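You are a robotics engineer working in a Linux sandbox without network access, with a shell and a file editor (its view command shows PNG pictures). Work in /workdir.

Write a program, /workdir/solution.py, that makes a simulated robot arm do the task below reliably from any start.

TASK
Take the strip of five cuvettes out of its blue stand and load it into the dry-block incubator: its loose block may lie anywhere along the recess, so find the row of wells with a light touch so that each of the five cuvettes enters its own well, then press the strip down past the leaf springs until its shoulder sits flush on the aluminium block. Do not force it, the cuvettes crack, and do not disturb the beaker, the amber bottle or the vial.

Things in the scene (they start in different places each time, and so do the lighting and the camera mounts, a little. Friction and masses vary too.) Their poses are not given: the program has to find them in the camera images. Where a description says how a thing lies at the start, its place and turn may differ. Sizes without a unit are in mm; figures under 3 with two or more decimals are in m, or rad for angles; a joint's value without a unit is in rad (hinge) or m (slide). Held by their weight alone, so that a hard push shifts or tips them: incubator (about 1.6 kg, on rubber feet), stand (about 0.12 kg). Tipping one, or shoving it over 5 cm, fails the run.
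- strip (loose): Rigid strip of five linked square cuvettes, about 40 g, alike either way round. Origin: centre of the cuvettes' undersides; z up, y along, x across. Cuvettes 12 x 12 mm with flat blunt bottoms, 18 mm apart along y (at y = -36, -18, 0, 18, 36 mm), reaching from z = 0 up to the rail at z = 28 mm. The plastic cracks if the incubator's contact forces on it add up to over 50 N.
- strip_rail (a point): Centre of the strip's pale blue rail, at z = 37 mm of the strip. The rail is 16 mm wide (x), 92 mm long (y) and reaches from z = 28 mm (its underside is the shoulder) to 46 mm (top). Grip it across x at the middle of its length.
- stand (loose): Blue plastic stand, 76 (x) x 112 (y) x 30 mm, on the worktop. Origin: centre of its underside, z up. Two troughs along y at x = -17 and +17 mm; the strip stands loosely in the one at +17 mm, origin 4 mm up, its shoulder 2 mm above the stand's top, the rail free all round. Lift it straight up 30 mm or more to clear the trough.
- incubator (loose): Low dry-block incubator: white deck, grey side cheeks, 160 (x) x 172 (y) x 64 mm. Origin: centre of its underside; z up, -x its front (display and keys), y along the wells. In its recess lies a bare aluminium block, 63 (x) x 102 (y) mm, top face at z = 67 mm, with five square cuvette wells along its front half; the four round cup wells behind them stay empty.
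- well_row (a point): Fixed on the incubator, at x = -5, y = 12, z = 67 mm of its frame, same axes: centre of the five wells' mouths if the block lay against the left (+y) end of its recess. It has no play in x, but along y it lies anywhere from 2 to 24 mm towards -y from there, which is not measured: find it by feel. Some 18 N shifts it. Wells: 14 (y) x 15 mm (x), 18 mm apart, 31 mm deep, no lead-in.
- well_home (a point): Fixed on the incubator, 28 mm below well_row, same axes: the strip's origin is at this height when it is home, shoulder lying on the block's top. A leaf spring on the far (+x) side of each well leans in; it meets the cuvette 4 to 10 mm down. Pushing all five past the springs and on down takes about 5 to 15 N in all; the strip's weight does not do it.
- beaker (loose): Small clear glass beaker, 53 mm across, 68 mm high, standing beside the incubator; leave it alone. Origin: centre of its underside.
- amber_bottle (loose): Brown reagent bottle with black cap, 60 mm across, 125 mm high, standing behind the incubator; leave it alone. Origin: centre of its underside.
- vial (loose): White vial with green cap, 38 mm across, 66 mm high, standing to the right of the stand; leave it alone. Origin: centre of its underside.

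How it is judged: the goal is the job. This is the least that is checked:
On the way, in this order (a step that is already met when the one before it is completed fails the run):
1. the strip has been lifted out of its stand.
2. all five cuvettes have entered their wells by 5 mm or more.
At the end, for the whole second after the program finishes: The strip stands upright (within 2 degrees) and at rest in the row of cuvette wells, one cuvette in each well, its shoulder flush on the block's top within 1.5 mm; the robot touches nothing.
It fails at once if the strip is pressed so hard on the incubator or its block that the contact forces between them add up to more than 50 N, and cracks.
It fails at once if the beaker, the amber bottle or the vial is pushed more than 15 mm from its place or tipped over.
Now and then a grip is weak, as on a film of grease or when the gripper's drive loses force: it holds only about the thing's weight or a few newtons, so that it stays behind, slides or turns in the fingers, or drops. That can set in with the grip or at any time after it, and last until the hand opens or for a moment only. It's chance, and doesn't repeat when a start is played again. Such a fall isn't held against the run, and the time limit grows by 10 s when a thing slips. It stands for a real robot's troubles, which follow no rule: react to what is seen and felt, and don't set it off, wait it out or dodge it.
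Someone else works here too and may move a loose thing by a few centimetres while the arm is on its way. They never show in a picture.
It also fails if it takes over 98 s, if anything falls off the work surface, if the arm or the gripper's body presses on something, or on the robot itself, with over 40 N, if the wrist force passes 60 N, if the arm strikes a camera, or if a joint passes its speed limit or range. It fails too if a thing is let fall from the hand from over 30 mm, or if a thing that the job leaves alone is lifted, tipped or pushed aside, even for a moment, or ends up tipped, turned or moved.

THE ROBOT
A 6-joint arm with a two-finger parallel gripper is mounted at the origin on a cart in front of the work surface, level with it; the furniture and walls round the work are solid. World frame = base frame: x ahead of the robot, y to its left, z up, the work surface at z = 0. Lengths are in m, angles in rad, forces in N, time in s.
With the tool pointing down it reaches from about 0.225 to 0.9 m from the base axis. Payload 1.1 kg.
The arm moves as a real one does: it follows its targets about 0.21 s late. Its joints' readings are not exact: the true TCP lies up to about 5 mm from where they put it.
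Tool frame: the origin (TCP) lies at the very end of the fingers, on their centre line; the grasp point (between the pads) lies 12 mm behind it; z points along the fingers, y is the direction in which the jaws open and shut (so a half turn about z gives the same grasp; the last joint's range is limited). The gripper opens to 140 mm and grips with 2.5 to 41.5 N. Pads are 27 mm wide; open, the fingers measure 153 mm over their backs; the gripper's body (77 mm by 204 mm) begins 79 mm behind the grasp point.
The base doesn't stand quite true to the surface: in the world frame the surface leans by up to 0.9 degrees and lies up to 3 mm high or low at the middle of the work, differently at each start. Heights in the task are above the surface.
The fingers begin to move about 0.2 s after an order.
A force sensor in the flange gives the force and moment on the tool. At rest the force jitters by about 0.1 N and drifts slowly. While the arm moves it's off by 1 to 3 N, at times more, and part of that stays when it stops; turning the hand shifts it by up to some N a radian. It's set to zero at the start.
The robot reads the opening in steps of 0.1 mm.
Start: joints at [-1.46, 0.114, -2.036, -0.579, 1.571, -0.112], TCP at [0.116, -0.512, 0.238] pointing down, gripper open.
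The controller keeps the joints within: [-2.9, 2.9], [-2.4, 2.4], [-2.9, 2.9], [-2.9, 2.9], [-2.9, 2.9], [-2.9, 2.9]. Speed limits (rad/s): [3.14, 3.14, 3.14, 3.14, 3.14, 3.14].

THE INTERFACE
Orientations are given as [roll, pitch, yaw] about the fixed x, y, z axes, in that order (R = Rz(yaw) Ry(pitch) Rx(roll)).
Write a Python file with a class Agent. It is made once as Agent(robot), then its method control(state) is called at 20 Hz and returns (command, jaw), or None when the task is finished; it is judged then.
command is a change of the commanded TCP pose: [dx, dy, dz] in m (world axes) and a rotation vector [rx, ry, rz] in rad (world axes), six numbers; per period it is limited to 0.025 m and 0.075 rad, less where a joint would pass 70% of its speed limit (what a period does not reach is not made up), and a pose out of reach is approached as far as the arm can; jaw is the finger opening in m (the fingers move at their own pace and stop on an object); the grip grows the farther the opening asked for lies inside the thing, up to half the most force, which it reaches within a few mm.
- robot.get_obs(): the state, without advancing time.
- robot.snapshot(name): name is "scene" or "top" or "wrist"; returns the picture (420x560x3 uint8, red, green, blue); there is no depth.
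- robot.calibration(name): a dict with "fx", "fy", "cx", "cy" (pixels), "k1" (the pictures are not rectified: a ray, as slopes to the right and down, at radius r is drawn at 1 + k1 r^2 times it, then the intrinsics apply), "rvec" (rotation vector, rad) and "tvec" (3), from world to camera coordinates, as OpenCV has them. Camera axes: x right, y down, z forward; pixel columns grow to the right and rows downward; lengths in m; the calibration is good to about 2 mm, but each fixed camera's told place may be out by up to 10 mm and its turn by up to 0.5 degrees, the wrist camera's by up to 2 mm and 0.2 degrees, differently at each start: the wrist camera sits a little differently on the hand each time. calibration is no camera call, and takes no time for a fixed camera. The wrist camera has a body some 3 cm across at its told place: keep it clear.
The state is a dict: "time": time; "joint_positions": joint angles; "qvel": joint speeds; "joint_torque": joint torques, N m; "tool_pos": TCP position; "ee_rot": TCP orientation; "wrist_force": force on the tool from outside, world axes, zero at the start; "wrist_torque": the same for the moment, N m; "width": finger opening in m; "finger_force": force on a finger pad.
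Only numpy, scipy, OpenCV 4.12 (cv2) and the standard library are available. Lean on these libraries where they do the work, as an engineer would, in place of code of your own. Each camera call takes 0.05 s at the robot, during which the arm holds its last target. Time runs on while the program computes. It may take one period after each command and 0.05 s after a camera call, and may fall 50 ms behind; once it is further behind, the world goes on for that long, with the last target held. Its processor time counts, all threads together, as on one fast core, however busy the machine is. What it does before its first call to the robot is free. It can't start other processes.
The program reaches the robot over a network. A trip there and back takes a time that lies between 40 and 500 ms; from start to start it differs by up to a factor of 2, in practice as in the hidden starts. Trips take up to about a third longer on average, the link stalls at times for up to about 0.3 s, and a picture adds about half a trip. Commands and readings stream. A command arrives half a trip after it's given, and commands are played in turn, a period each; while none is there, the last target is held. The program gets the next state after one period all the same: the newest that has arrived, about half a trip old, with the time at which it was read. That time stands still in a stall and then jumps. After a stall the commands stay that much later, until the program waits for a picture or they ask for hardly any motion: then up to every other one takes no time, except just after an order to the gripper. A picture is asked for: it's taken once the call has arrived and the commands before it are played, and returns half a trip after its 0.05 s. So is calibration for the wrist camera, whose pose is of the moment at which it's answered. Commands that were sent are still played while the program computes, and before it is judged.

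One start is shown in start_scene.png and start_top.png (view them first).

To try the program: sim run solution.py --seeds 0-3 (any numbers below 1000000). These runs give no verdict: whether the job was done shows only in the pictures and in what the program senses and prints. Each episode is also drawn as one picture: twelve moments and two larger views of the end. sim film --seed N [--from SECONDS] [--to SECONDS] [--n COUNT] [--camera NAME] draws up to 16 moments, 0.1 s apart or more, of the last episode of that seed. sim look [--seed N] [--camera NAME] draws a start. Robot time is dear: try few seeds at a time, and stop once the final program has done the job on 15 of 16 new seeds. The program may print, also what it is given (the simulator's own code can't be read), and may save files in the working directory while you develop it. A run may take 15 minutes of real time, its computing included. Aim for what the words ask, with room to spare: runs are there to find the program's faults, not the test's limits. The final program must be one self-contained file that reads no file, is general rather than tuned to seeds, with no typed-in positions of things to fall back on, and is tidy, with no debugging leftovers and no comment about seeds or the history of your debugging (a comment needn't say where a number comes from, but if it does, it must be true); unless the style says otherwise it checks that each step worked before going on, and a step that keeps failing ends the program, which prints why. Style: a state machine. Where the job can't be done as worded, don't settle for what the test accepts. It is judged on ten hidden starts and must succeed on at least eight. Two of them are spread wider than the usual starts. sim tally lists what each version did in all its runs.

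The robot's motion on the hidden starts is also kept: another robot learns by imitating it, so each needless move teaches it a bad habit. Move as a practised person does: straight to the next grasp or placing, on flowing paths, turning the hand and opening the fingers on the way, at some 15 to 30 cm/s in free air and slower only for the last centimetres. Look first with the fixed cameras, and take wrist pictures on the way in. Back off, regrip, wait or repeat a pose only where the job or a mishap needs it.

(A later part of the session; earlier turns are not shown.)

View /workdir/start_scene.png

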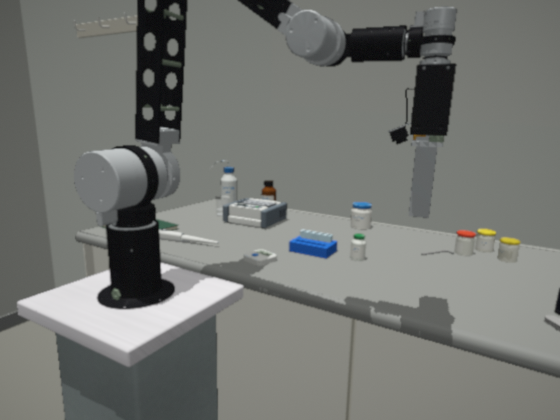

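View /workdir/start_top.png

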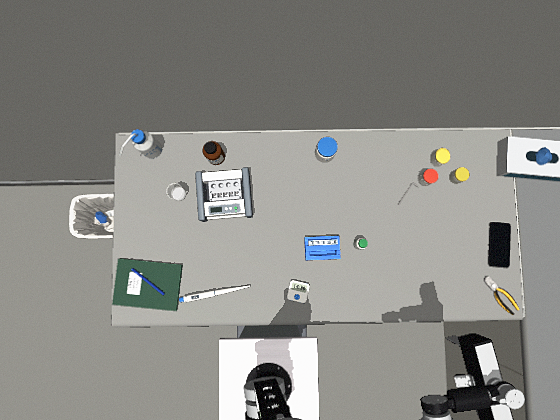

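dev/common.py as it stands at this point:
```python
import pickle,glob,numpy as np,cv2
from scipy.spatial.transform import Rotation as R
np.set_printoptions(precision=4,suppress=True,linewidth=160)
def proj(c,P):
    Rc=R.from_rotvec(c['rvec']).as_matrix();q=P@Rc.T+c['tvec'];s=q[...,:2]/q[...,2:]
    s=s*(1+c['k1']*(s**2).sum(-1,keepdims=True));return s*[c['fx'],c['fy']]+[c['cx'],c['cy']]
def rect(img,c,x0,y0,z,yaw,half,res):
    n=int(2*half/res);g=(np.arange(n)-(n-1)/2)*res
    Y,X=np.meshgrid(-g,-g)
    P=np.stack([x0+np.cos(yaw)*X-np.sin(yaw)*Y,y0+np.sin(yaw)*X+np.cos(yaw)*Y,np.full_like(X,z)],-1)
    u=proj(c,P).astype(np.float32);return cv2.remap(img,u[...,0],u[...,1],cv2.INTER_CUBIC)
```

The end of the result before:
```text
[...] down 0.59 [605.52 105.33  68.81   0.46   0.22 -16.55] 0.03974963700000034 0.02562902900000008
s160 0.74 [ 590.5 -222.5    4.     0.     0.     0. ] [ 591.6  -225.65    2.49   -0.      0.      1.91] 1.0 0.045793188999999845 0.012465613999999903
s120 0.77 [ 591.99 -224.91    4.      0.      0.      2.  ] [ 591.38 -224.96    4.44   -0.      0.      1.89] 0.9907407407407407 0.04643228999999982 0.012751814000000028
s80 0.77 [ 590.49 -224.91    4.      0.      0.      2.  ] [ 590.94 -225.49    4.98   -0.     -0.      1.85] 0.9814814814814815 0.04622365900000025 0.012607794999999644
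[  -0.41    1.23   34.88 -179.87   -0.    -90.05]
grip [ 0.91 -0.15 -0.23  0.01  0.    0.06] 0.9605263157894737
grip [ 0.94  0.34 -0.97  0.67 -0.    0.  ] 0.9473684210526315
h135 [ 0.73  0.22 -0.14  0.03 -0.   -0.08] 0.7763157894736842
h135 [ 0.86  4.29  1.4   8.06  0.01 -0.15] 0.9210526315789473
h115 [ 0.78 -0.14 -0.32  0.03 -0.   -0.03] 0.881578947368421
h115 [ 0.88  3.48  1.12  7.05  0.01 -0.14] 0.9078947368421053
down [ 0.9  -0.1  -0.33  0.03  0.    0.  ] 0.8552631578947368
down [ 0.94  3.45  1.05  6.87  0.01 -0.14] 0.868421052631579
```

```bash
cd /workdir; cat > dev/part2.py <<'E'


# ------------------------------------------------------------------------ arm

class Arm:
    """The commanded pose and jaw, the newest readings, and motions as streams of commands."""

    def __init__(self, robot):
        self.robot = robot
        self.read(robot.get_obs())
        self.target = self.tool.copy()
        self.jaw = self.width
        self.offset = np.zeros(3)      # reported minus commanded position, at rest in free air
        self.zero = np.zeros(3)        # force reading in free air
        self.wrist = robot.calibration("wrist")
        self.mount = inv(self.tool) @ inv(pose(self.wrist["tvec"], self.wrist["rvec"]))

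    def read(self, state):
        self.time = state["time"]
        self.tool = pose(state["tool_pos"], Rotation.from_euler("xyz", state["ee_rot"]).as_rotvec())
        self.raw_force = np.array(state["wrist_force"])
        self.width = state["width"]

    @property
    def force(self):
        return self.raw_force - self.zero

    @property
    def lead(self):
        """How far the command is ahead of the reported position."""
        return self.target[:3, 3] + self.offset - self.tool[:3, 3]

    def command(self, target):
        change = np.r_[target[:3, 3] - self.target[:3, 3], rotvec_of(target @ inv(self.target))]
        self.target = target
        return change

    def nudge(self, shift):
        return self.command(pose(shift) @ self.target)

    def hold(self, seconds):
        for _ in range(round(seconds / DT)):
            yield np.zeros(6)

    def move(self, goal, via=(), speed=0.28, end_speed=0.0):
        """Flow to the reported pose `goal` on a Bezier curve with the control points `via`."""
        points = np.array([self.target[:3, 3] + self.offset, *via, goal[:3, 3]]) - self.offset
        path = BPoly(points[:, None], [0, 1])(np.linspace(0, 1, 200))
        arc = np.r_[0, np.linalg.norm(np.diff(path, axis=0), axis=1).cumsum()]
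        turns = Rotation.from_matrix([self.target[:3, :3], goal[:3, :3]])
        angle = (turns[0].inv() * turns[1]).magnitude()
        ramp = 0.7
        seconds = max(arc[-1] / speed + ramp, angle / 0.8 + ramp, 0.5) if arc[-1] > speed * ramp \
            else max(2 * np.sqrt(arc[-1] * ramp / speed), 2 * np.sqrt(angle * ramp / 0.8), 0.4)
        times = np.arange(0.5, np.ceil(seconds / DT)) * DT
        end = len(times) * DT
        rate = np.sin(np.pi / 2 * np.minimum(np.minimum(times, end - times) / ramp, 1)) ** 2
        tail = np.minimum(end_speed * DT * times / end, 0.5 * arc[-1] / len(times))
        done = np.cumsum(rate / rate.sum() * (arc[-1] - tail.sum()) + tail)
        turned = Slerp([0, 1], turns)(np.minimum(rate.cumsum() / rate.sum(), 1))
        for distance, turn in zip(done, turned):
            position = [np.interp(distance, arc, axis) for axis in path.T]
            yield self.command(pose(position, turn.as_rotvec()))

    def look(self):
        """Let the arm catch up and return a wrist view with the hand's body masked out."""
        yield from self.hold(0.3)
        image = self.robot.snapshot("wrist")
        self.read(self.robot.get_obs())
        self.offset[:2] = (self.tool - self.target)[:2, 3]
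        view = View(image, self.wrist, self.tool @ self.mount)
        view.hide(self.tool, (-40, -100, -92), (19, 100, -91))
        for side in (-1, 1):
            inner = self.width / MM / 2
            view.hide(self.tool, (-15, side * (inner + 3), -91), (15, side * (inner + 10), 1))
        return view

    def overview(self):
        calibration = self.robot.calibration("top")
        return View(self.robot.snapshot("top"), calibration,
                    inv(pose(calibration["tvec"], calibration["rvec"])))


# -------------------------------------------------------------- state machine

# The tool's pose in the strip's frame when it grips the rail.
GRIP = np.array([[0, -1, 0, 0], [-1, 0, 0, 0], [0, 0, -1, SHOULDER + 5 * MM], [0, 0, 0, 1.0]])
JAW_OPEN = 40 * MM
JAW_SHUT = 4 * MM
HOVER = 45 * MM           # hand above its grip on the strip, for the picture
CARRY = 20 * MM           # cuvettes above the block, for the picture
CREEP = 3 * MM            # per second, while feeling
TOUCH_FORCE = 2.0
WORK_AREA = (pose((0.55, 0, 0)), (0.3, 0.5))
TIME_LIMIT = 94.0


class Failure(Exception):
    """The job cannot go on."""


class Agent:
    """Each state is a generator that yields commands and returns the next state."""

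    def __init__(self, robot):
        self.robot = robot
        self.arm = None
        self.commands = self.run()
        self.tries = {}
        self.strip = None          # last known pose of the strip when not held
        self.incubator = None
        self.wells = None
        self.in_hand = None        # pose of the strip in the tool frame

    def control(self, state):
        if self.arm is None:
            self.arm = Arm(self.robot)
        self.arm.read(state)
        try:
            command = next(self.commands, None)
        except Failure as failure:
            print(f"Giving up: {failure}")
            return None
        return None if command is None else (command, self.arm.jaw)

    def run(self):
        state = self.survey
        while state is not None:
            state = yield from state()

    def count(self, what, limit):
        self.tries[what] = self.tries.get(what, 0) + 1
        if self.tries[what] > limit:
            raise Failure(f"{what} failed {limit} times")

    def holding(self):
        return abs(self.arm.width - RAIL_WIDTH) < 1.5 * MM

    def held_strip(self):
        return self.arm.tool @ self.in_hand

    def depth(self):
        """How far the held strip's underside is below the block's top."""
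        return -(inv(self.wells) @ self.held_strip())[2, 3]

    def hand_for(self, height):
        """The tool pose that holds the strip in line with the wells at this height."""
        return self.wells @ pose(UP * height) @ inv(self.in_hand)

    def survey(self):
        view = self.arm.overview()
        around, reach = WORK_AREA
        yaws = np.arange(-60, 61, 5) * DEG
        self.strip = find_stand(view, around, reach, 4 * MM, yaws)
        self.incubator = find_incubator(view, raised(around, BLOCK_TOP), reach, 4 * MM, yaws)
        if self.strip is None or self.incubator is None:
            self.count("finding the stand and the incubator", 3)
            yield from self.arm.hold(DT)
            return self.survey
        return self.approach

    def approach(self):
        arm = self.arm
        arm.jaw = JAW_OPEN
        goal = raised(self.strip @ GRIP, HOVER)
        yield from arm.move(goal, [goal[:3, 3] + UP * 0.09])
        return self.sight_strip

    def sight_strip(self):
        view = yield from self.arm.look()
        rough = find_stand(view, self.strip @ pose(-STRIP_IN_STAND), (0.07, 0.07), 2 * MM,
                           np.arange(-24, 25, 3) * DEG)
        if rough is None:
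            raise Failure("no stand")
        self.strip, share = fit_rail(view, rough, (3, 3, 4, 0.01, 0.01, 2), (6, 3, 1.5))
        self.note("strip", self.strip, share)
        if share < 0.6:
            raise Failure("no strip")
        return self.grasp

    def grasp(self):
        arm = self.arm
        goal = self.strip @ GRIP
        yield from arm.move(goal, [goal[:3, 3] + UP * HOVER, goal[:3, 3] + UP * HOVER / 2], speed=0.15)
        yield from arm.hold(0.1)
        arm.jaw = JAW_SHUT
        for _ in range(40):
            yield from arm.hold(DT)
            if arm.width < RAIL_WIDTH + 1.5 * MM:
                break
        self.in_hand = inv(arm.tool) @ self.strip
        self.note("in hand", self.in_hand)
        return self.carry

    def carry(self):
        arm = self.arm
        self.wells = self.incubator @ pose((WELL_X, 0, 0))
        goal = self.hand_for(CARRY)
        start, top = arm.target[:3, 3], goal[2, 3] + 0.03
        via = [[*start[:2], top - 0.03], [*start[:2], top], [*start[:2], top], [*goal[:2, 3], top]]
        for command in arm.move(goal, via):
            yield command
            if arm.width < RAIL_WIDTH - 2 * MM:
                raise Failure("lost")
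        return self.sight_wells

    def sight_wells(self):
        arm = self.arm
        view = yield from arm.look()
        strip, share = fit_rail(view, self.held_strip(), (2, 0.5, 0.5, 0.15, 0.05, 0.3), (4, 3, 1.5))
        self.note("held", inv(self.held_strip()) @ strip, share)
        self.in_hand = inv(arm.tool) @ strip
        view.hide(strip, (-11, -48, 0), (11, 48, 47))
        rough = find_incubator(view, self.incubator, (0.07, 0.07), 2 * MM, np.arange(-24, 25, 3) * DEG)
        found = None if rough is None else fit_incubator(view, rough)
        if found is None:
            raise Failure("no incubator")
        self.incubator, self.wells = found
        self.note("wells", self.wells)
        return self.touch

    def touch(self):
        arm = self.arm
        goal = self.hand_for(2 * MM)
        yield from arm.move(goal, [goal[:3, 3] + UP * 12 * MM, goal[:3, 3] + UP * 6 * MM], speed=0.1, end_speed=CREEP)
        while self.depth() < 2.5 * MM:
            yield arm.nudge(-UP * CREEP * DT)
            if self.depth() < -2.5 * MM:
                arm.zero += 0.3 * arm.force
            elif arm.force[2] > TOUCH_FORCE:
                self.note("contact", self.depth())
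                yield from arm.hold(1)
                raise Failure("contact")
        return self.press

    def press(self):
        arm = self.arm
        while arm.force[2] < 20 and self.depth() < SHOULDER + 3 * MM:
            step = np.clip(4.5 * MM + arm.lead[2], 0, 8 * MM * DT)
            side = arm.force * (1, 1, 0)
            yield arm.nudge(-self.wells[:3, 2] * step + side * 0.05 * MM * DT)
        self.note("home", self.depth())
        yield from arm.hold(0.5)
        return self.release

    def release(self):
        arm = self.arm
        yield arm.nudge(-arm.lead)
        arm.jaw = JAW_OPEN
        yield from arm.hold(0.3)
        yield from arm.move(raised(arm.tool, HOVER), speed=0.15)
        view = yield from arm.look()
        return None

    def note(self, *args):
        pass
E
cat > dev/debug.py <<'E'


import pickle as _pk, os as _os
np.set_printoptions(precision=2, suppress=True, linewidth=170)
def _show(T):
    if isinstance(T,np.ndarray) and T.shape==(4,4):
        return np.r_[T[:3,3]*1000,np.degrees(Rotation.from_matrix(T[:3,:3]).as_euler('xyz'))].round(2)
    return round(T,4) if isinstance(T,float) else T
class _Robot:
    def __init__(s,r): s.r=r; s.pics=[]
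    def get_obs(s): return s.r.get_obs()
    def calibration(s,n): return s.r.calibration(n)
    def snapshot(s,n):
        im=s.r.snapshot(n); s.pics.append(dict(name=n,im=im,st=s.r.get_obs(),state=s.agent.now,in_hand=s.agent.in_hand,strip=s.agent.strip,inc=s.agent.incubator,wells=s.agent.wells,c=s.r.calibration(n) if n!='wrist' else None)); return im
_Base=Agent
class Agent(_Base):
    def __init__(s,robot):
        s.rr=_Robot(robot); s.rr.agent=s; s.log=[]; s.now=''; s.saved=0
        super().__init__(s.rr)
    def note(s,*a): print('   ',*[_show(x) for x in a])
    def run(s):
        g=super().run()
        for c in g:
            n=g.gi_frame.f_locals['state'].__name__
            if n!=s.now: print(f'{s.arm.time:.2f} {n}'); s.now=n
            yield c
    def save(s):
        tag='%05d'%(abs(s.rr.pics[0]['c']['tvec'][1])*1e7%1e5)
        _pk.dump(dict(pics=s.rr.pics,log=s.log,wrist=s.arm.wrist,mount=s.arm.mount),open(f'data/r_{tag}.pkl','wb')); return tag
    def control(s,st):
        try: r=super().control(st)
        except Exception:
            print('tag',s.save()); raise
        a=s.arm
        d=s.depth() if s.wells is not None and s.in_hand is not None else 0
        s.log.append(dict(st=st,cmd=a.target[:3,3]+a.offset,now=s.now,depth=d,f=a.force.copy(),jaw=a.jaw))
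        if r is None: print('tag',s.save())
        return r
E
cat > dev/build.sh <<'E'
cd /workdir; cat dev/part1.py dev/part2.py > solution.py; cat solution.py dev/debug.py $1 > dev/dbg.py
E
cat > dev/log.py <<'E'
from common import *
import sys
d=pickle.load(open(f'data/r_{sys.argv[1]}.pkl','rb'))
for l in [l for l in d['log'] if l['now'] in sys.argv[2].split(',')][::int(sys.argv[3])]:
    s=l['st'];print('%.2f %-7s d=%6.2f'%(s['time'],l['now'][:7],l['depth']*1e3),'p',(s['tool_pos']*1e3).round(1),'lead',((l['cmd']-s['tool_pos'])*1e3).round(2),'F',l['f'].round(1),'M',s['wrist_torque'].round(2),'w %.1f %.1f'%(s['width']*1e3,s['finger_force']))
E
sh dev/build.sh; sim run dev/dbg.py --seeds 1-2
```

```text
seed 1: ran (20.0 s, 0.33 s of it while the program computed)
  peaks (forces smoothed over 0.04 s; joint_speed as a share of its limit): {'wrist_N': 42.66, 'joint_speed': 0.21}
  printed:
    0.00 approach
    3.93 sight_strip
        strip [ 618.22 -116.8     1.     -0.      0.      1.99] 0.9167
    4.65 grasp
        in hand [   0.12    0.2    34.08 -179.86   -0.02  -90.  ]
    6.41 carry
    8.41 sight_wells
        held [-0.81 -0.24 -0.    0.   -0.   -0.13] 0.3947
        wells [499.2  106.66  64.7    0.28   0.27  15.48]
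    9.13 touch
    12.36 press
        home 0.0269
    16.55 release
    tag 39234
seed 2: ran (8.29 s, 0.31 s of it while the program computed)
  peaks (forces smoothed over 0.04 s; joint_speed as a share of its limit): {'wrist_N': 1.9, 'joint_speed': 0.25}
  printed:
    0.00 approach
    3.52 sight_strip
        strip [ 497.96 -147.54    0.12   -0.     -0.     -9.2 ] 0.9074
    4.22 grasp
        in hand [   0.12    0.15   34.11 -179.87   -0.02  -90.  ]
    5.99 carry
    Giving up: lost
    tag 72035
seed 1 drawn, picture: /workdir/pics/film_6_1.png
seed 2 drawn, picture: /workdir/pics/film_6_2.png
2 run
```

```bash
cd /workdir; python3 dev/log.py 39234 touch,press,release 2; python3 dev/log.py 72035 grasp,carry 1 | tail -60; sim film --seed 2 --from 5.8 --to 8.3 --n 12 --camera wrist
```

View /workdir/pics/film_6_2.png

```text
8.71 touch   d=-23.19 p [495.4 119.5 125.2] lead [-1.83  3.35 -4.11] F [ 0.2  0.1 -0.1] M [0.01 0.01 0.02] w 16.1 20.5
9.31 touch   d=-23.05 p [493.4 123.1 121.9] lead [ 0.36 -0.71 -1.11] F [ 0.4  0.3 -0.1] M [-0.    0.01 -0.01] w 16.1 20.5
9.39 touch   d=-23.02 p [493.4 123.1 121.9] lead [ 1.14 -2.51 -2.06] F [ 0.2  0.3 -0.1] M [ 0.    0.01 -0.02] w 16.1 20.5
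9.51 touch   d=-22.98 p [493.4 123.2 121.8] lead [ 2.66 -6.02 -4.16] F [ 0.3  0.1 -0.1] M [-0.01 -0.    0.01] w 16.1 20.5
9.61 touch   d=-22.96 p [493.4 123.2 121.8] lead [  4.82 -11.05  -8.13] F [0.3 0.3 0.1] M [-0.    0.02  0.  ] w 16.1 20.5
9.71 touch   d=-22.85 p [493.4 123.2 121.7] lead [  6.4  -14.84 -13.37] F [0.4 0.4 0.1] M [0.01 0.   0.01] w 16.1 20.5
9.81 touch   d=-22.33 p [493.6 122.8 121.2] lead [  6.62 -15.48 -17.12] F [0.  0.2 0.5] M [0.03 0.01 0.  ] w 16.1 20.5
9.90 touch   d=-21.14 p [494.3 120.9 120. ] lead [  5.97 -13.65 -18.22] F [-0.3  0.7 -0.3] M [ 0.02  0.03 -0.01] w 16.1 20.5
10.01 touch   d=-18.34 p [495.8 116.9 117.2] lead [  4.45  -9.66 -16.24] F [ 0.5  0.8 -0. ] M [0.01 0.02 0.02] w 16.1 20.5
10.09 touch   d=-15.11 p [497.3 113.3 113.9] lead [  2.92  -6.11 -13.29] F [ 0.9  0.6 -0.2] M [-0.01  0.   -0.  ] w 16.1 20.5
10.21 touch   d=-10.22 p [499.3 109.8 109. ] lead [ 0.97 -2.56 -8.68] F [ 0.5  0.1 -0.1] M [ 0.   -0.    0.01] w 16.1 20.5
10.31 touch   d= -6.68 p [499.9 108.4 105.5] lead [ 0.39 -1.16 -5.43] F [ 0.3  0.2 -0.3] M [-0.02 -0.    0.01] w 16.1 20.5
10.40 touch   d= -4.60 p [499.9 107.9 103.4] lead [ 0.35 -0.65 -3.65] F [-0.   0.2 -0.1] M [-0.01 -0.   -0.  ] w 16.1 20.5
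10.49 touch   d= -3.60 p [500.  107.7 102.4] lead [ 0.26 -0.5  -2.95] F [0.1 0.2 0.1] M [-0.01 -0.    0.02] w 16.1 20.5
10.60 touch   d= -3.02 p [500.1 107.7 101.8] lead [ 0.17 -0.44 -2.67] F [ 0.2  0.1 -0.1] M [0.01 0.01 0.02] w 16.1 20.5
10.70 touch   d= -2.61 p [500.1 107.7 101.4] lead [ 0.15 -0.43 -2.57] F [-0.1 -0.   0. ] M [-0.01  0.01  0.01] w 16.1 20.5
10.80 touch   d= -2.22 p [500.1 107.6 101. ] lead [ 0.16 -0.39 -2.47] F [-0.1 -0.1 -0. ] M [0.   0.02 0.01] w 16.1 20.5
10.91 touch   d= -1.81 p [500.1 107.6 100.6] lead [ 0.2  -0.35 -2.36] F [ 0.3  0.  -0. ] M [-0.01 -0.01  0.01] w 16.1 20.5
11.00 touch   d= -1.49 p [500.  107.6 100.3] lead [ 0.21 -0.35 -2.34] F [ 0.2 -0.3 -0.1] M [ 0.01 -0.01  0.02] w 16.1 20.5
11.10 touch   d= -1.15 p [500.  107.6  99.9] lead [ 0.22 -0.32 -2.3 ] F [ 0.1  0.  -0.1] M [ 0.   -0.    0.01] w 16.1 20.5
11.20 touch   d= -0.84 p [500.  107.5  99.6] lead [ 0.23 -0.32 -2.29] F [ 0.2 -0.1 -0.1] M [ 0.01  0.   -0.  ] w 16.1 20.5
11.31 touch   d= -0.50 p [500.  107.5  99.3] lead [ 0.23 -0.32 -2.25] F [-0.  -0.3 -0.3] M [ 0.01 -0.    0.01] w 16.1 20.5
11.41 touch   d= -0.19 p [500.  107.5  99. ] lead [ 0.24 -0.31 -2.24] F [ 0.2 -0.3 -0.4] M [ 0.01 -0.02  0.02] w 16.1 20.5
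11.49 touch   d=  0.06 p [500.  107.5  98.7] lead [ 0.23 -0.31 -2.3 ] F [ 0.2 -0.5 -0.2] M [-0.01  0.    0.02] w 16.1 20.5
11.60 touch   d=  0.38 p [500.  107.5  98.4] lead [ 0.23 -0.3  -2.27] F [ 0.1 -0.2 -0.2] M [-0.   -0.01  0.01] w 16.1 20.5
11.70 touch   d=  0.69 p [500.  107.5  98.1] lead [ 0.24 -0.31 -2.26] F [-0.1 -0.6 -0.3] M [-0.03 -0.    0.02] w 16.1 20.5
11.81 touch   d=  1.00 p [500.  107.6  97.8] lead [ 0.24 -0.32 -2.25] F [-0.2 -0.5 -0.5] M [-0.01 -0.02  0.01] w 16.1 20.5
11.91 touch   d=  1.29 p [500.  107.5  97.5] lead [ 0.23 -0.31 -2.26] F [-0.  -0.5 -0.3] M [ 0.01 -0.02  0.02] w 16.1 20.5
12.01 touch   d=  1.58 p [500.  107.5  97.2] lead [ 0.23 -0.31 -2.27] F [ 0.1 -0.9 -0.3] M [-0.01 -0.01  0.02] w 16.1 20.5
12.11 touch   d=  1.89 p [500.  107.5  96.9] lead [ 0.23 -0.32 -2.26] F [-0.1 -0.9 -0.3] M [-0.02  0.01  0.02] w 16.1 20.5
12.21 touch   d=  2.19 p [500.  107.5  96.6] lead [ 0.24 -0.31 -2.26] F [-0.1 -0.5 -0.1] M [ 0.   -0.03  0.01] w 16.1 20.5
12.31 touch   d=  2.49 p [500.  107.5  96.3] lead [ 0.24 -0.31 -2.26] F [-0.1 -0.5 -0. ] M [-0.01  0.    0.01] w 16.1 20.5
12.41 press   d=  2.79 p [500.  107.5  96. ] lead [ 0.23 -0.31 -2.76] F [-0.4 -0.7  0.2] M [0.   0.01 0.  ] w 16.1 20.5
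12.51 press   d=  3.09 p [500.  107.5  95.7] lead [ 0.22 -0.31 -3.26] F [-0.3 -0.4  0.5] M [-0.01  0.01  0.02] w 16.1 20.5
12.61 press   d=  3.38 p [500.  107.5  95.4] lead [ 0.21 -0.31 -3.77] F [-0.4 -0.2  0.5] M [-0.02 -0.01 -0.  ] w 16.1 20.5
12.69 press   d=  3.64 p [500.  107.5  95.1] lead [ 0.21 -0.3  -4.31] F [-0.5 -0.   0.7] M [-0.01 -0.01  0.02] w 16.1 20.5
12.81 press   d=  4.15 p [500.  107.5  94.6] lead [ 0.17 -0.3  -4.5 ] F [-0.6 -0.   0.3] M [-0.01  0.   -0.01] w 16.1 20.5
12.89 press   d=  4.71 p [500.  107.5  94.1] lead [ 0.19 -0.3  -4.5 ] F [-0.2 -0.2  0.1] M [-0.02  0.    0.01] w 16.1 20.5
12.99 press   d=  5.56 p [499.9 107.5  93.2] lead [ 0.36 -0.27 -4.45] F [-0.8 -0.9  1. ] M [-0.09  0.2   0.02] w 16.1 20.5
13.10 press   d=  6.53 p [499.6 107.5  92.2] lead [ 0.61 -0.23 -4.28] F [-2.4 -0.8  1.9] M [-0.16  0.53 -0.01] w 16.1 20.6
13.21 press   d=  7.46 p [499.3 107.4  91.3] lead [ 0.83 -0.2  -4.15] F [-4.  -1.4  3.5] M [-0.26  0.86 -0.01] w 16.1 20.7
13.31 press   d=  8.18 p [499.2 107.4  90.6] lead [ 0.92 -0.2  -4.24] F [-4.5 -1.3  3.8] M [-0.33  1.07  0.  ] w 16.1 20.8
13.41 press   d=  8.76 p [499.4 107.4  90. ] lead [ 0.72 -0.21 -4.46] F [-5.  -1.7  4. ] M [-0.33  1.15  0.  ] w 16.1 20.8
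13.50 press   d=  9.38 p [499.5 107.4  89.4] lead [ 0.57 -0.23 -4.5 ] F [-5.2 -1.3  4.6] M [-0.36  1.23  0.  ] w 16.1 20.9
13.61 press   d= 10.27 p [499.5 107.4  88.5] lead [ 0.6  -0.22 -4.42] F [-5.2 -1.7  4.3] M [-0.38  1.28  0.  ] w 16.1 20.9
13.71 press   d= 11.11 p [499.4 107.4  87.7] lead [ 0.67 -0.21 -4.38] F [-5.6 -1.6  4.3] M [-0.4   1.33 -0.02] w 16.1 20.9
13.81 press   d= 11.94 p [499.3 107.4  86.8] lead [ 0.74 -0.2  -4.35] F [-5.4 -1.8  4.2] M [-0.39  1.38  0.  ] w 16.1 20.9
13.91 press   d= 12.64 p [499.3 107.4  86.1] lead [ 0.69 -0.21 -4.45] F [-6.1 -1.7  6. ] M [-0.4   1.44 -0.02] w 16.1 21.0
14.00 press   d= 12.86 p [499.7 107.5  85.9] lead [ 0.23 -0.28 -4.5 ] F [-6.5 -1.5  7.5] M [-0.35  1.53 -0.02] w 16.1 21.0
14.10 press   d= 13.09 p [500.2 107.5  85.7] lead [-0.32 -0.3  -4.5 ] F [-5.8 -2.   5.4] M [-0.47  1.49  0.  ] w 16.1 21.0
14.20 press   d= 15.54 p [498.4 107.2  83.2] lead [ 1.49 -0.07 -2.86] F [-3.8 -1.1  1.9] M [-0.29  0.98 -0.02] w 16.1 20.8
14.31 press   d= 16.49 p [498.4 107.2  82.3] lead [ 1.39 -0.07 -2.7 ] F [-4.9 -1.4  1.7] M [-0.33  1.16 -0.01] w 16.1 20.8
14.41 press   d= 17.10 p [498.4 107.3  81.7] lead [ 1.39 -0.08 -2.89] F [-5.3 -1.3  1.5] M [-0.3   1.15 -0.03] w 16.1 20.8
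14.51 press   d= 17.48 p [498.4 107.2  81.3] lead [ 1.35 -0.08 -3.31] F [-5.4 -1.3  1.4] M [-0.33  1.19 -0.03] w 16.1 20.8
14.61 press   d= 17.96 p [498.4 107.2  80.8] lead [ 1.34 -0.08 -3.63] F [-5.3 -1.3  1.6] M [-0.33  1.19 -0.02] w 16.1 20.8
14.71 press   d= 18.62 p [498.4 107.2  80.2] lead [ 1.33 -0.08 -3.77] F [-5.1 -1.3  1.7] M [-0.33  1.19 -0.02] w 16.1 20.8
14.81 press   d= 19.36 p [498.4 107.2  79.4] lead [ 1.32 -0.09 -3.83] F [-5.1 -1.6  1.5] M [-0.32  1.19 -0.04] w 16.1 20.8
14.91 press   d= 20.15 p [498.3 107.2  78.6] lead [ 1.32 -0.08 -3.85] F [-5.5 -1.2  1.8] M [-0.33  1.16 -0.03] w 16.1 20.8
15.01 press   d= 20.93 p [498.3 107.2  77.9] lead [ 1.32 -0.09 -3.86] F [-5.3 -2.   1.9] M [-0.32  1.16 -0.04] w 16.1 20.8
15.11 press   d= 21.73 p [498.3 107.2  77.1] lead [ 1.31 -0.09 -3.87] F [-5.3 -2.3  1.9] M [-0.33  1.16 -0.04] w 16.1 20.7
15.20 press   d= 22.45 p [498.3 107.2  76.3] lead [ 1.3  -0.1  -3.95] F [-5.2 -2.   1.6] M [-0.33  1.16 -0.02] w 16.1 20.7
15.31 press   d= 23.30 p [498.2 107.2  75.5] lead [ 1.29 -0.1  -3.89] F [-5.3 -1.5  1.3] M [-0.34  1.16 -0.02] w 16.1 20.7
15.41 press   d= 24.11 p [498.2 107.2  74.7] lead [ 1.3  -0.11 -3.88] F [-5.  -1.7  1.7] M [-0.32  1.15 -0.04] w 16.1 20.7
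15.51 press   d= 24.90 p [498.2 107.2  73.9] lead [ 1.29 -0.11 -3.89] F [-5.  -1.7  1.7] M [-0.33  1.15 -0.03] w 16.1 20.7
15.61 press   d= 25.69 p [498.2 107.2  73.1] lead [ 1.28 -0.11 -3.91] F [-5.3 -1.8  1.4] M [-0.31  1.13 -0.03] w 16.1 20.7
15.69 press   d= 26.35 p [498.1 107.2  72.4] lead [ 1.28 -0.12 -4.04] F [-5.3 -1.7  1.4] M [-0.33  1.13 -0.02] w 16.1 20.7
15.81 press   d= 26.74 p [498.5 107.3  72. ] lead [ 0.84 -0.19 -4.45] F [-8.3 -1.3  7.5] M [-0.32  1.75 -0.01] w 16.1 20.8
15.90 press   d= 26.80 p [499.  107.4  72. ] lead [ 0.29 -0.3  -4.5 ] F [-9.8 -1.4 10.4] M [-0.27  1.99 -0.02] w 16.1 20.9
16.01 press   d= 26.87 p [499.7 107.5  71.9] lead [-0.4  -0.41 -4.5 ] F [-11.3  -1.7  14.9] M [-0.27  2.25 -0.01] w 16.1 20.9
16.10 press   d= 26.98 p [499.8 107.5  71.8] lead [-0.59 -0.44 -4.39] F [-17.   -2.5  23.4] M [-0.44  3.47 -0.05] w 16.1 21.1
16.21 press   d= 27.16 p [499.8 107.5  71.6] lead [-0.56 -0.41 -4.21] F [-21.5  -3.3  28.8] M [-0.58  4.36 -0.06] w 16.1 21.2
16.31 press   d= 27.28 p [499.8 107.5  71.5] lead [-0.51 -0.41 -4.09] F [-23.6  -3.4  33.5] M [-0.68  4.87 -0.07] w 16.1 21.3
16.40 press   d= 27.31 p [499.8 107.5  71.5] lead [-0.51 -0.41 -4.06] F [-24.2  -3.7  34.7] M [-0.72  5.04 -0.06] w 16.1 21.4
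16.50 press   d= 27.32 p [499.8 107.5  71.5] lead [-0.52 -0.41 -4.06] F [-24.6  -3.7  35.2] M [-0.73  5.1  -0.06] w 16.1 21.4
16.60 release d= 27.32 p [499.8 107.5  71.5] lead [-0.01 -0.   -0.  ] F [-24.8  -3.6  35.4] M [-0.74  5.13 -0.06] w 16.1 21.4
16.71 release d= 27.33 p [499.8 107.5  71.5] lead [-0.01 -0.    0.  ] F [-24.8  -3.6  35.4] M [-0.75  5.16 -0.04] w 16.1 21.4
16.81 release d= 27.33 p [499.8 107.5  71.5] lead [-0.01 -0.01  0.  ] F [-24.9  -3.5  35.7] M [-0.75  5.15 -0.07] w 16.1 21.4
16.91 release d= 27.31 p [499.8 107.5  71.5] lead [-0.   -0.    0.02] F [-24.3  -3.7  34.3] M [-0.72  5.03 -0.06] w 16.1 21.4
17.00 release d= 27.14 p [499.6 107.5  71.6] lead [0.19 0.02 0.67] F [-11.8  -2.   16.9] M [-0.39  2.38 -0.05] w 16.0 21.0
17.10 release d= 27.20 p [499.5 107.5  71.6] lead [0.22 0.03 3.7 ] F [-2.6 -0.8 -0.4] M [-0.16  0.37 -0.01] w 18.6 0.9
17.21 release d= 27.06 p [499.8 107.5  71.7] lead [-0.06 -0.04  9.67] F [-0.8  0.5  0.3] M [ 0.01 -0.   -0.02] w 35.6 0.0
17.30 release d= 27.08 p [499.8 107.5  71.7] lead [-0.08 -0.05 19.27] F [-0.8  0.1  0.2] M [ 0.02 -0.01  0.01] w 39.3 0.0
17.41 release d= 27.02 p [499.5 107.5  71.8] lead [ 0.26 -0.01 30.42] F [-0.6 -0.1 -0.3] M [ 0.01 -0.    0.  ] w 39.9 0.0
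17.51 release d= 25.52 p [499.4 107.5  73.3] lead [ 0.4  -0.01 36.76] F [-0.2 -0.4 -0.8] M [ 0.01  0.   -0.  ] w 40.0 0.0
17.61 release d= 21.87 p [499.3 107.5  76.9] lead [ 0.43  0.01 37.56] F [-0.8  0.1 -0.5] M [ 0.   -0.02  0.01] w 40.0 0.0
17.71 release d= 15.37 p [499.4 107.4  83.4] lead [ 0.36  0.13 32.82] F [-0.   0.7 -1.2] M [0.01 0.01 0.  ] w 40.0 0.0
17.81 release d=  6.08 p [499.7 107.5  92.7] lead [ 0.06 -0.01 23.77] F [-0.4 -0.3 -0.2] M [-0.    0.01  0.01] w 40.0 0.0
17.91 release d= -3.52 p [500.1 107.7 102.3] lead [-0.35 -0.21 14.17] F [-0.3 -0.1 -0.3] M [0.   0.02 0.01] w 40.0 0.0
18.01 release d=-10.76 p [500.2 107.8 109.5] lead [-0.41 -0.31  6.93] F [-0.6 -0.1 -0.2] M [ 0.01 -0.   -0.  ] w 40.0 0.0
18.11 release d=-15.01 p [500.  107.8 113.8] lead [-0.19 -0.35  2.68] F [ 0.2 -0.3  0.1] M [0.01 0.01 0.  ] w 40.0 0.0
3.80 grasp   d=  0.00 p [ 504.6 -148.5   87.3] lead [ 2.17  0.5  -5.36] F [-0.4 -1.   0.7] M [ 0.03 -0.    0.02] w 40.0 0.0
4.34 grasp   d=  0.00 p [ 506.8 -147.9   83. ] lead [-0.23 -0.09 -1.15] F [-0.  -1.   0.7] M [0.   0.03 0.01] w 40.0 0.0
4.38 grasp   d=  0.00 p [ 506.8 -147.8   83. ] lead [-0.77 -0.1  -1.37] F [-0.  -1.1  0.9] M [0.01 0.03 0.01] w 40.0 0.0
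4.43 grasp   d=  0.00 p [ 506.8 -147.8   82.9] lead [-1.7  -0.08 -1.98] F [ 0.  -1.   0.8] M [0.   0.03 0.  ] w 40.0 0.0
4.49 grasp   d=  0.00 p [ 506.8 -147.8   82.9] lead [-3.   -0.05 -3.24] F [ 0.1 -0.7  0.9] M [0.01 0.02 0.01] w 40.0 0.0
4.53 grasp   d=  0.00 p [ 506.8 -147.8   82.8] lead [-4.41 -0.   -5.42] F [-0.1 -0.8  1. ] M [0.03 0.02 0.02] w 40.0 0.0
4.59 grasp   d=  0.00 p [ 506.8 -147.7   82.8] lead [-5.76  0.06 -8.63] F [-0.1 -0.8  0.9] M [0.02 0.01 0.02] w 40.0 0.0
4.64 grasp   d=  0.00 p [ 506.8 -147.7   82.8] lead [ -6.88   0.09 -12.84] F [ 0.  -0.8  1.2] M [0.01 0.03 0.01] w 40.0 0.0
4.68 grasp   d=  0.00 p [ 506.8 -147.7   82.8] lead [ -7.74   0.14 -18.02] F [ 0. -1.  1.] M [ 0.02  0.02 -0.  ] w 40.0 0.0
4.72 grasp   d=  0.00 p [ 506.9 -147.8   82.8] lead [ -8.37   0.19 -24.06] F [ 0.2 -0.9  1. ] M [0.01 0.01 0.02] w 40.0 0.0
4.78 grasp   d=  0.00 p [ 507.1 -147.8   83. ] lead [ -8.89   0.29 -30.23] F [ 0.2 -0.8  0.7] M [ 0.    0.02 -0.  ] w 40.0 0.0
4.83 grasp   d=  0.00 p [ 507.1 -147.9   83. ] lead [ -9.07   0.31 -35.47] F [ 0.6 -0.8  0.9] M [0.01 0.02 0.02] w 40.0 0.0
4.89 grasp   d=  0.00 p [ 506.5 -147.6   82.3] lead [ -8.48   0.05 -39.15] F [ 0.3 -1.4  0.8] M [-0.    0.02  0.02] w 40.0 0.0
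4.92 grasp   d=  0.00 p [ 506.  -147.4   81.7] lead [ -8.03  -0.15 -42.07] F [ 0.  -1.2  0.4] M [ 0.01 -0.    0.01] w 40.0 0.0
4.99 grasp   d=  0.00 p [ 504.3 -147.    78.9] lead [ -6.29  -0.52 -41.92] F [-0.6 -0.8 -0.2] M [0.   0.01 0.02] w 40.0 0.0
5.03 grasp   d=  0.00 p [ 503.2 -147.    76.5] lead [ -5.25  -0.58 -41.42] F [-0.8 -0.6 -0.4] M [-0.01  0.01  0.02] w 40.0 0.0
5.08 grasp   d=  0.00 p [ 502.1 -147.    73. ] lead [ -4.09  -0.57 -38.99] F [-0.  -0.9 -0.3] M [0.01 0.01 0.01] w 40.0 0.0
5.14 grasp   d=  0.00 p [ 500.9 -147.    67.7] lead [ -2.89  -0.52 -34.34] F [-0.8 -1.5  0.6] M [0.01 0.02 0.04] w 40.0 0.0
5.17 grasp   d=  0.00 p [ 500.2 -147.1   64.3] lead [ -2.29  -0.49 -31.19] F [-0.5 -1.2  0.2] M [0.01 0.03 0.02] w 40.0 0.0
5.22 grasp   d=  0.00 p [ 499.6 -147.1   59.9] lead [ -1.59  -0.48 -26.77] F [-0.7 -1.3 -0.4] M [0.01 0.02 0.01] w 40.0 0.0
5.27 grasp   d=  0.00 p [ 498.9 -147.1   54.6] lead [ -0.89  -0.48 -21.5 ] F [-0.1 -1.   0.1] M [0.02 0.02 0.02] w 40.0 0.0
5.34 grasp   d=  0.00 p [ 498.1 -147.1   47.6] lead [ -0.19  -0.48 -14.45] F [-0.7 -0.9  0. ] M [-0.    0.02  0.  ] w 40.0 0.0
5.38 grasp   d=  0.00 p [ 497.9 -147.1   44.3] lead [  0.04  -0.46 -11.21] F [-0.9 -0.5 -0.7] M [0.01 0.01 0.02] w 40.0 0.0
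5.44 grasp   d=  0.00 p [ 497.8 -147.1   40.7] lead [ 0.18 -0.43 -7.61] F [-0.9 -0.4  0.2] M [-0.    0.    0.01] w 40.0 0.0
5.47 grasp   d=  0.00 p [ 497.8 -147.1   39.1] lead [ 0.2  -0.41 -6.02] F [-0.4 -1.2 -0.2] M [0.   0.02 0.01] w 40.0 0.0
5.53 grasp   d=  0.00 p [ 497.8 -147.2   37.1] lead [ 0.17 -0.35 -3.98] F [-1.1 -0.7  0.1] M [0.01 0.   0.03] w 40.0 0.0
5.58 grasp   d=  0.00 p [ 497.9 -147.2   36.1] lead [ 0.11 -0.31 -3.02] F [-0.9 -0.5  0.4] M [0.02 0.02 0.01] w 40.0 0.0
5.63 grasp   d=  0.00 p [ 498.  -147.3   35.3] lead [-0.   -0.25 -2.21] F [-0.7 -0.9  0.3] M [ 0.03 -0.    0.02] w 40.0 0.0
5.67 grasp   d=  0.00 p [ 498.1 -147.3   35. ] lead [-0.09 -0.22 -1.89] F [-0.5 -1.   0.3] M [-0.    0.02  0.03] w 40.0 0.0
5.74 grasp   d=  0.00 p [ 498.1 -147.4   34.7] lead [-0.17 -0.18 -1.59] F [-0.4 -0.9  0.6] M [0.01 0.01 0.03] w 40.0 0.0
5.79 grasp   d=  0.00 p [ 498.2 -147.4   34.6] lead [-0.21 -0.16 -1.46] F [-0.5 -0.9  0.5] M [-0.    0.02  0.02] w 40.0 0.0
5.83 grasp   d=  0.00 p [ 498.2 -147.4   34.5] lead [-0.22 -0.16 -1.38] F [-0.5 -1.   0.8] M [0.02 0.02 0.04] w 40.0 0.0
5.89 grasp   d=  0.00 p [ 498.2 -147.4   34.4] lead [-0.2  -0.17 -1.26] F [-0.6 -1.1  0.9] M [0.01 0.01 0.02] w 34.0 0.0
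5.92 grasp   d=  0.00 p [ 498.1 -147.4   34.3] lead [-0.18 -0.17 -1.2 ] F [-1.  -1.1  0.9] M [0.01 0.   0.02] w 28.1 0.0
5.99 carry   d= 66.88 p [ 498.1 -147.4   34.2] lead [-0.17 -0.17 -1.06] F [-0.9 -0.8  1.9] M [0.02 0.05 0.  ] w 15.8 20.9
6.04 carry   d= 66.90 p [ 498.1 -147.4   34.2] lead [-0.18 -0.17 -0.66] F [-0.8 -0.5  1.7] M [0.07 0.12 0.  ] w 15.8 20.7
6.09 carry   d= 66.90 p [ 498.2 -147.4   34.2] lead [-0.19 -0.17  0.39] F [-1.2 -0.4  2.1] M [0.06 0.15 0.01] w 15.8 20.7
6.14 carry   d= 66.90 p [ 498.2 -147.4   34.2] lead [-0.2  -0.13  2.4 ] F [-1.4 -0.4  2.6] M [0.1  0.19 0.01] w 15.8 20.7
6.18 carry   d= 66.90 p [ 498.2 -147.4   34.2] lead [-0.22 -0.09  5.61] F [-0.9 -0.7  1.7] M [0.01 0.06 0.01] w 15.8 20.7
6.23 carry   d= 67.00 p [ 498.1 -147.4   34.1] lead [-0.17 -0.04 10.3 ] F [-0.5 -0.9  0.9] M [0.01 0.05 0.02] w 16.0 4.0
6.28 carry   d= 67.08 p [ 498.1 -147.4   34. ] lead [-0.15  0.01 16.47] F [-0.3 -1.1  0.7] M [-0.01 -0.    0.03] w 16.0 2.6
6.33 carry   d= 67.17 p [ 498.1 -147.3   33.9] lead [-0.12  0.08 24.19] F [ 0.  -1.2  0.6] M [ 0.   -0.03  0.  ] w 16.0 2.4
6.38 carry   d= 67.18 p [ 498.1 -147.3   33.9] lead [-0.1   0.22 33.32] F [-0.2 -1.2  0.7] M [-0.01 -0.02  0.02] w 16.0 2.4
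6.43 carry   d= 67.17 p [ 498.1 -147.3   33.9] lead [-0.06  0.45 43.81] F [-0.  -1.3  0.8] M [ 0.   -0.05  0.03] w 16.0 2.4
6.48 carry   d= 67.14 p [ 498.  -147.3   34. ] lead [ 0.18  0.86 55.47] F [-0.2 -1.1  0.1] M [ 0.01 -0.    0.01] w 16.0 2.4
6.53 carry   d= 66.71 p [ 497.7 -147.2   34.4] lead [ 0.96  1.76 67.65] F [ 0.3 -1.4 -0.2] M [ 0.   -0.    0.03] w 16.0 2.4
6.58 carry   d= 65.72 p [ 497.4 -147.1   35.4] lead [ 2.44  4.13 79.69] F [-0.1 -1.2 -1.1] M [ 0.02 -0.01  0.03] w 16.0 2.4
6.62 carry   d= 63.51 p [ 497.1 -146.9   37.6] lead [ 5.48  9.65 89.54] F [-0.3 -1.3 -0.7] M [-0.01 -0.07  0.04] w 16.0 2.4
6.69 carry   d= 58.85 p [ 496.6 -146.7   42.3] lead [10.68 18.91 93.46] F [-0.1 -1.1 -1.9] M [-0.   -0.05  0.03] w 16.0 2.4
6.74 carry   d= 53.73 p [ 496.4 -146.7   47.4] lead [10.8  18.87 88.35] F [ 0.7 -0.6 -1.2] M [0.01 0.02 0.  ] w 12.2 0.0
picture: /workdir/pics/part_0_2.png
```

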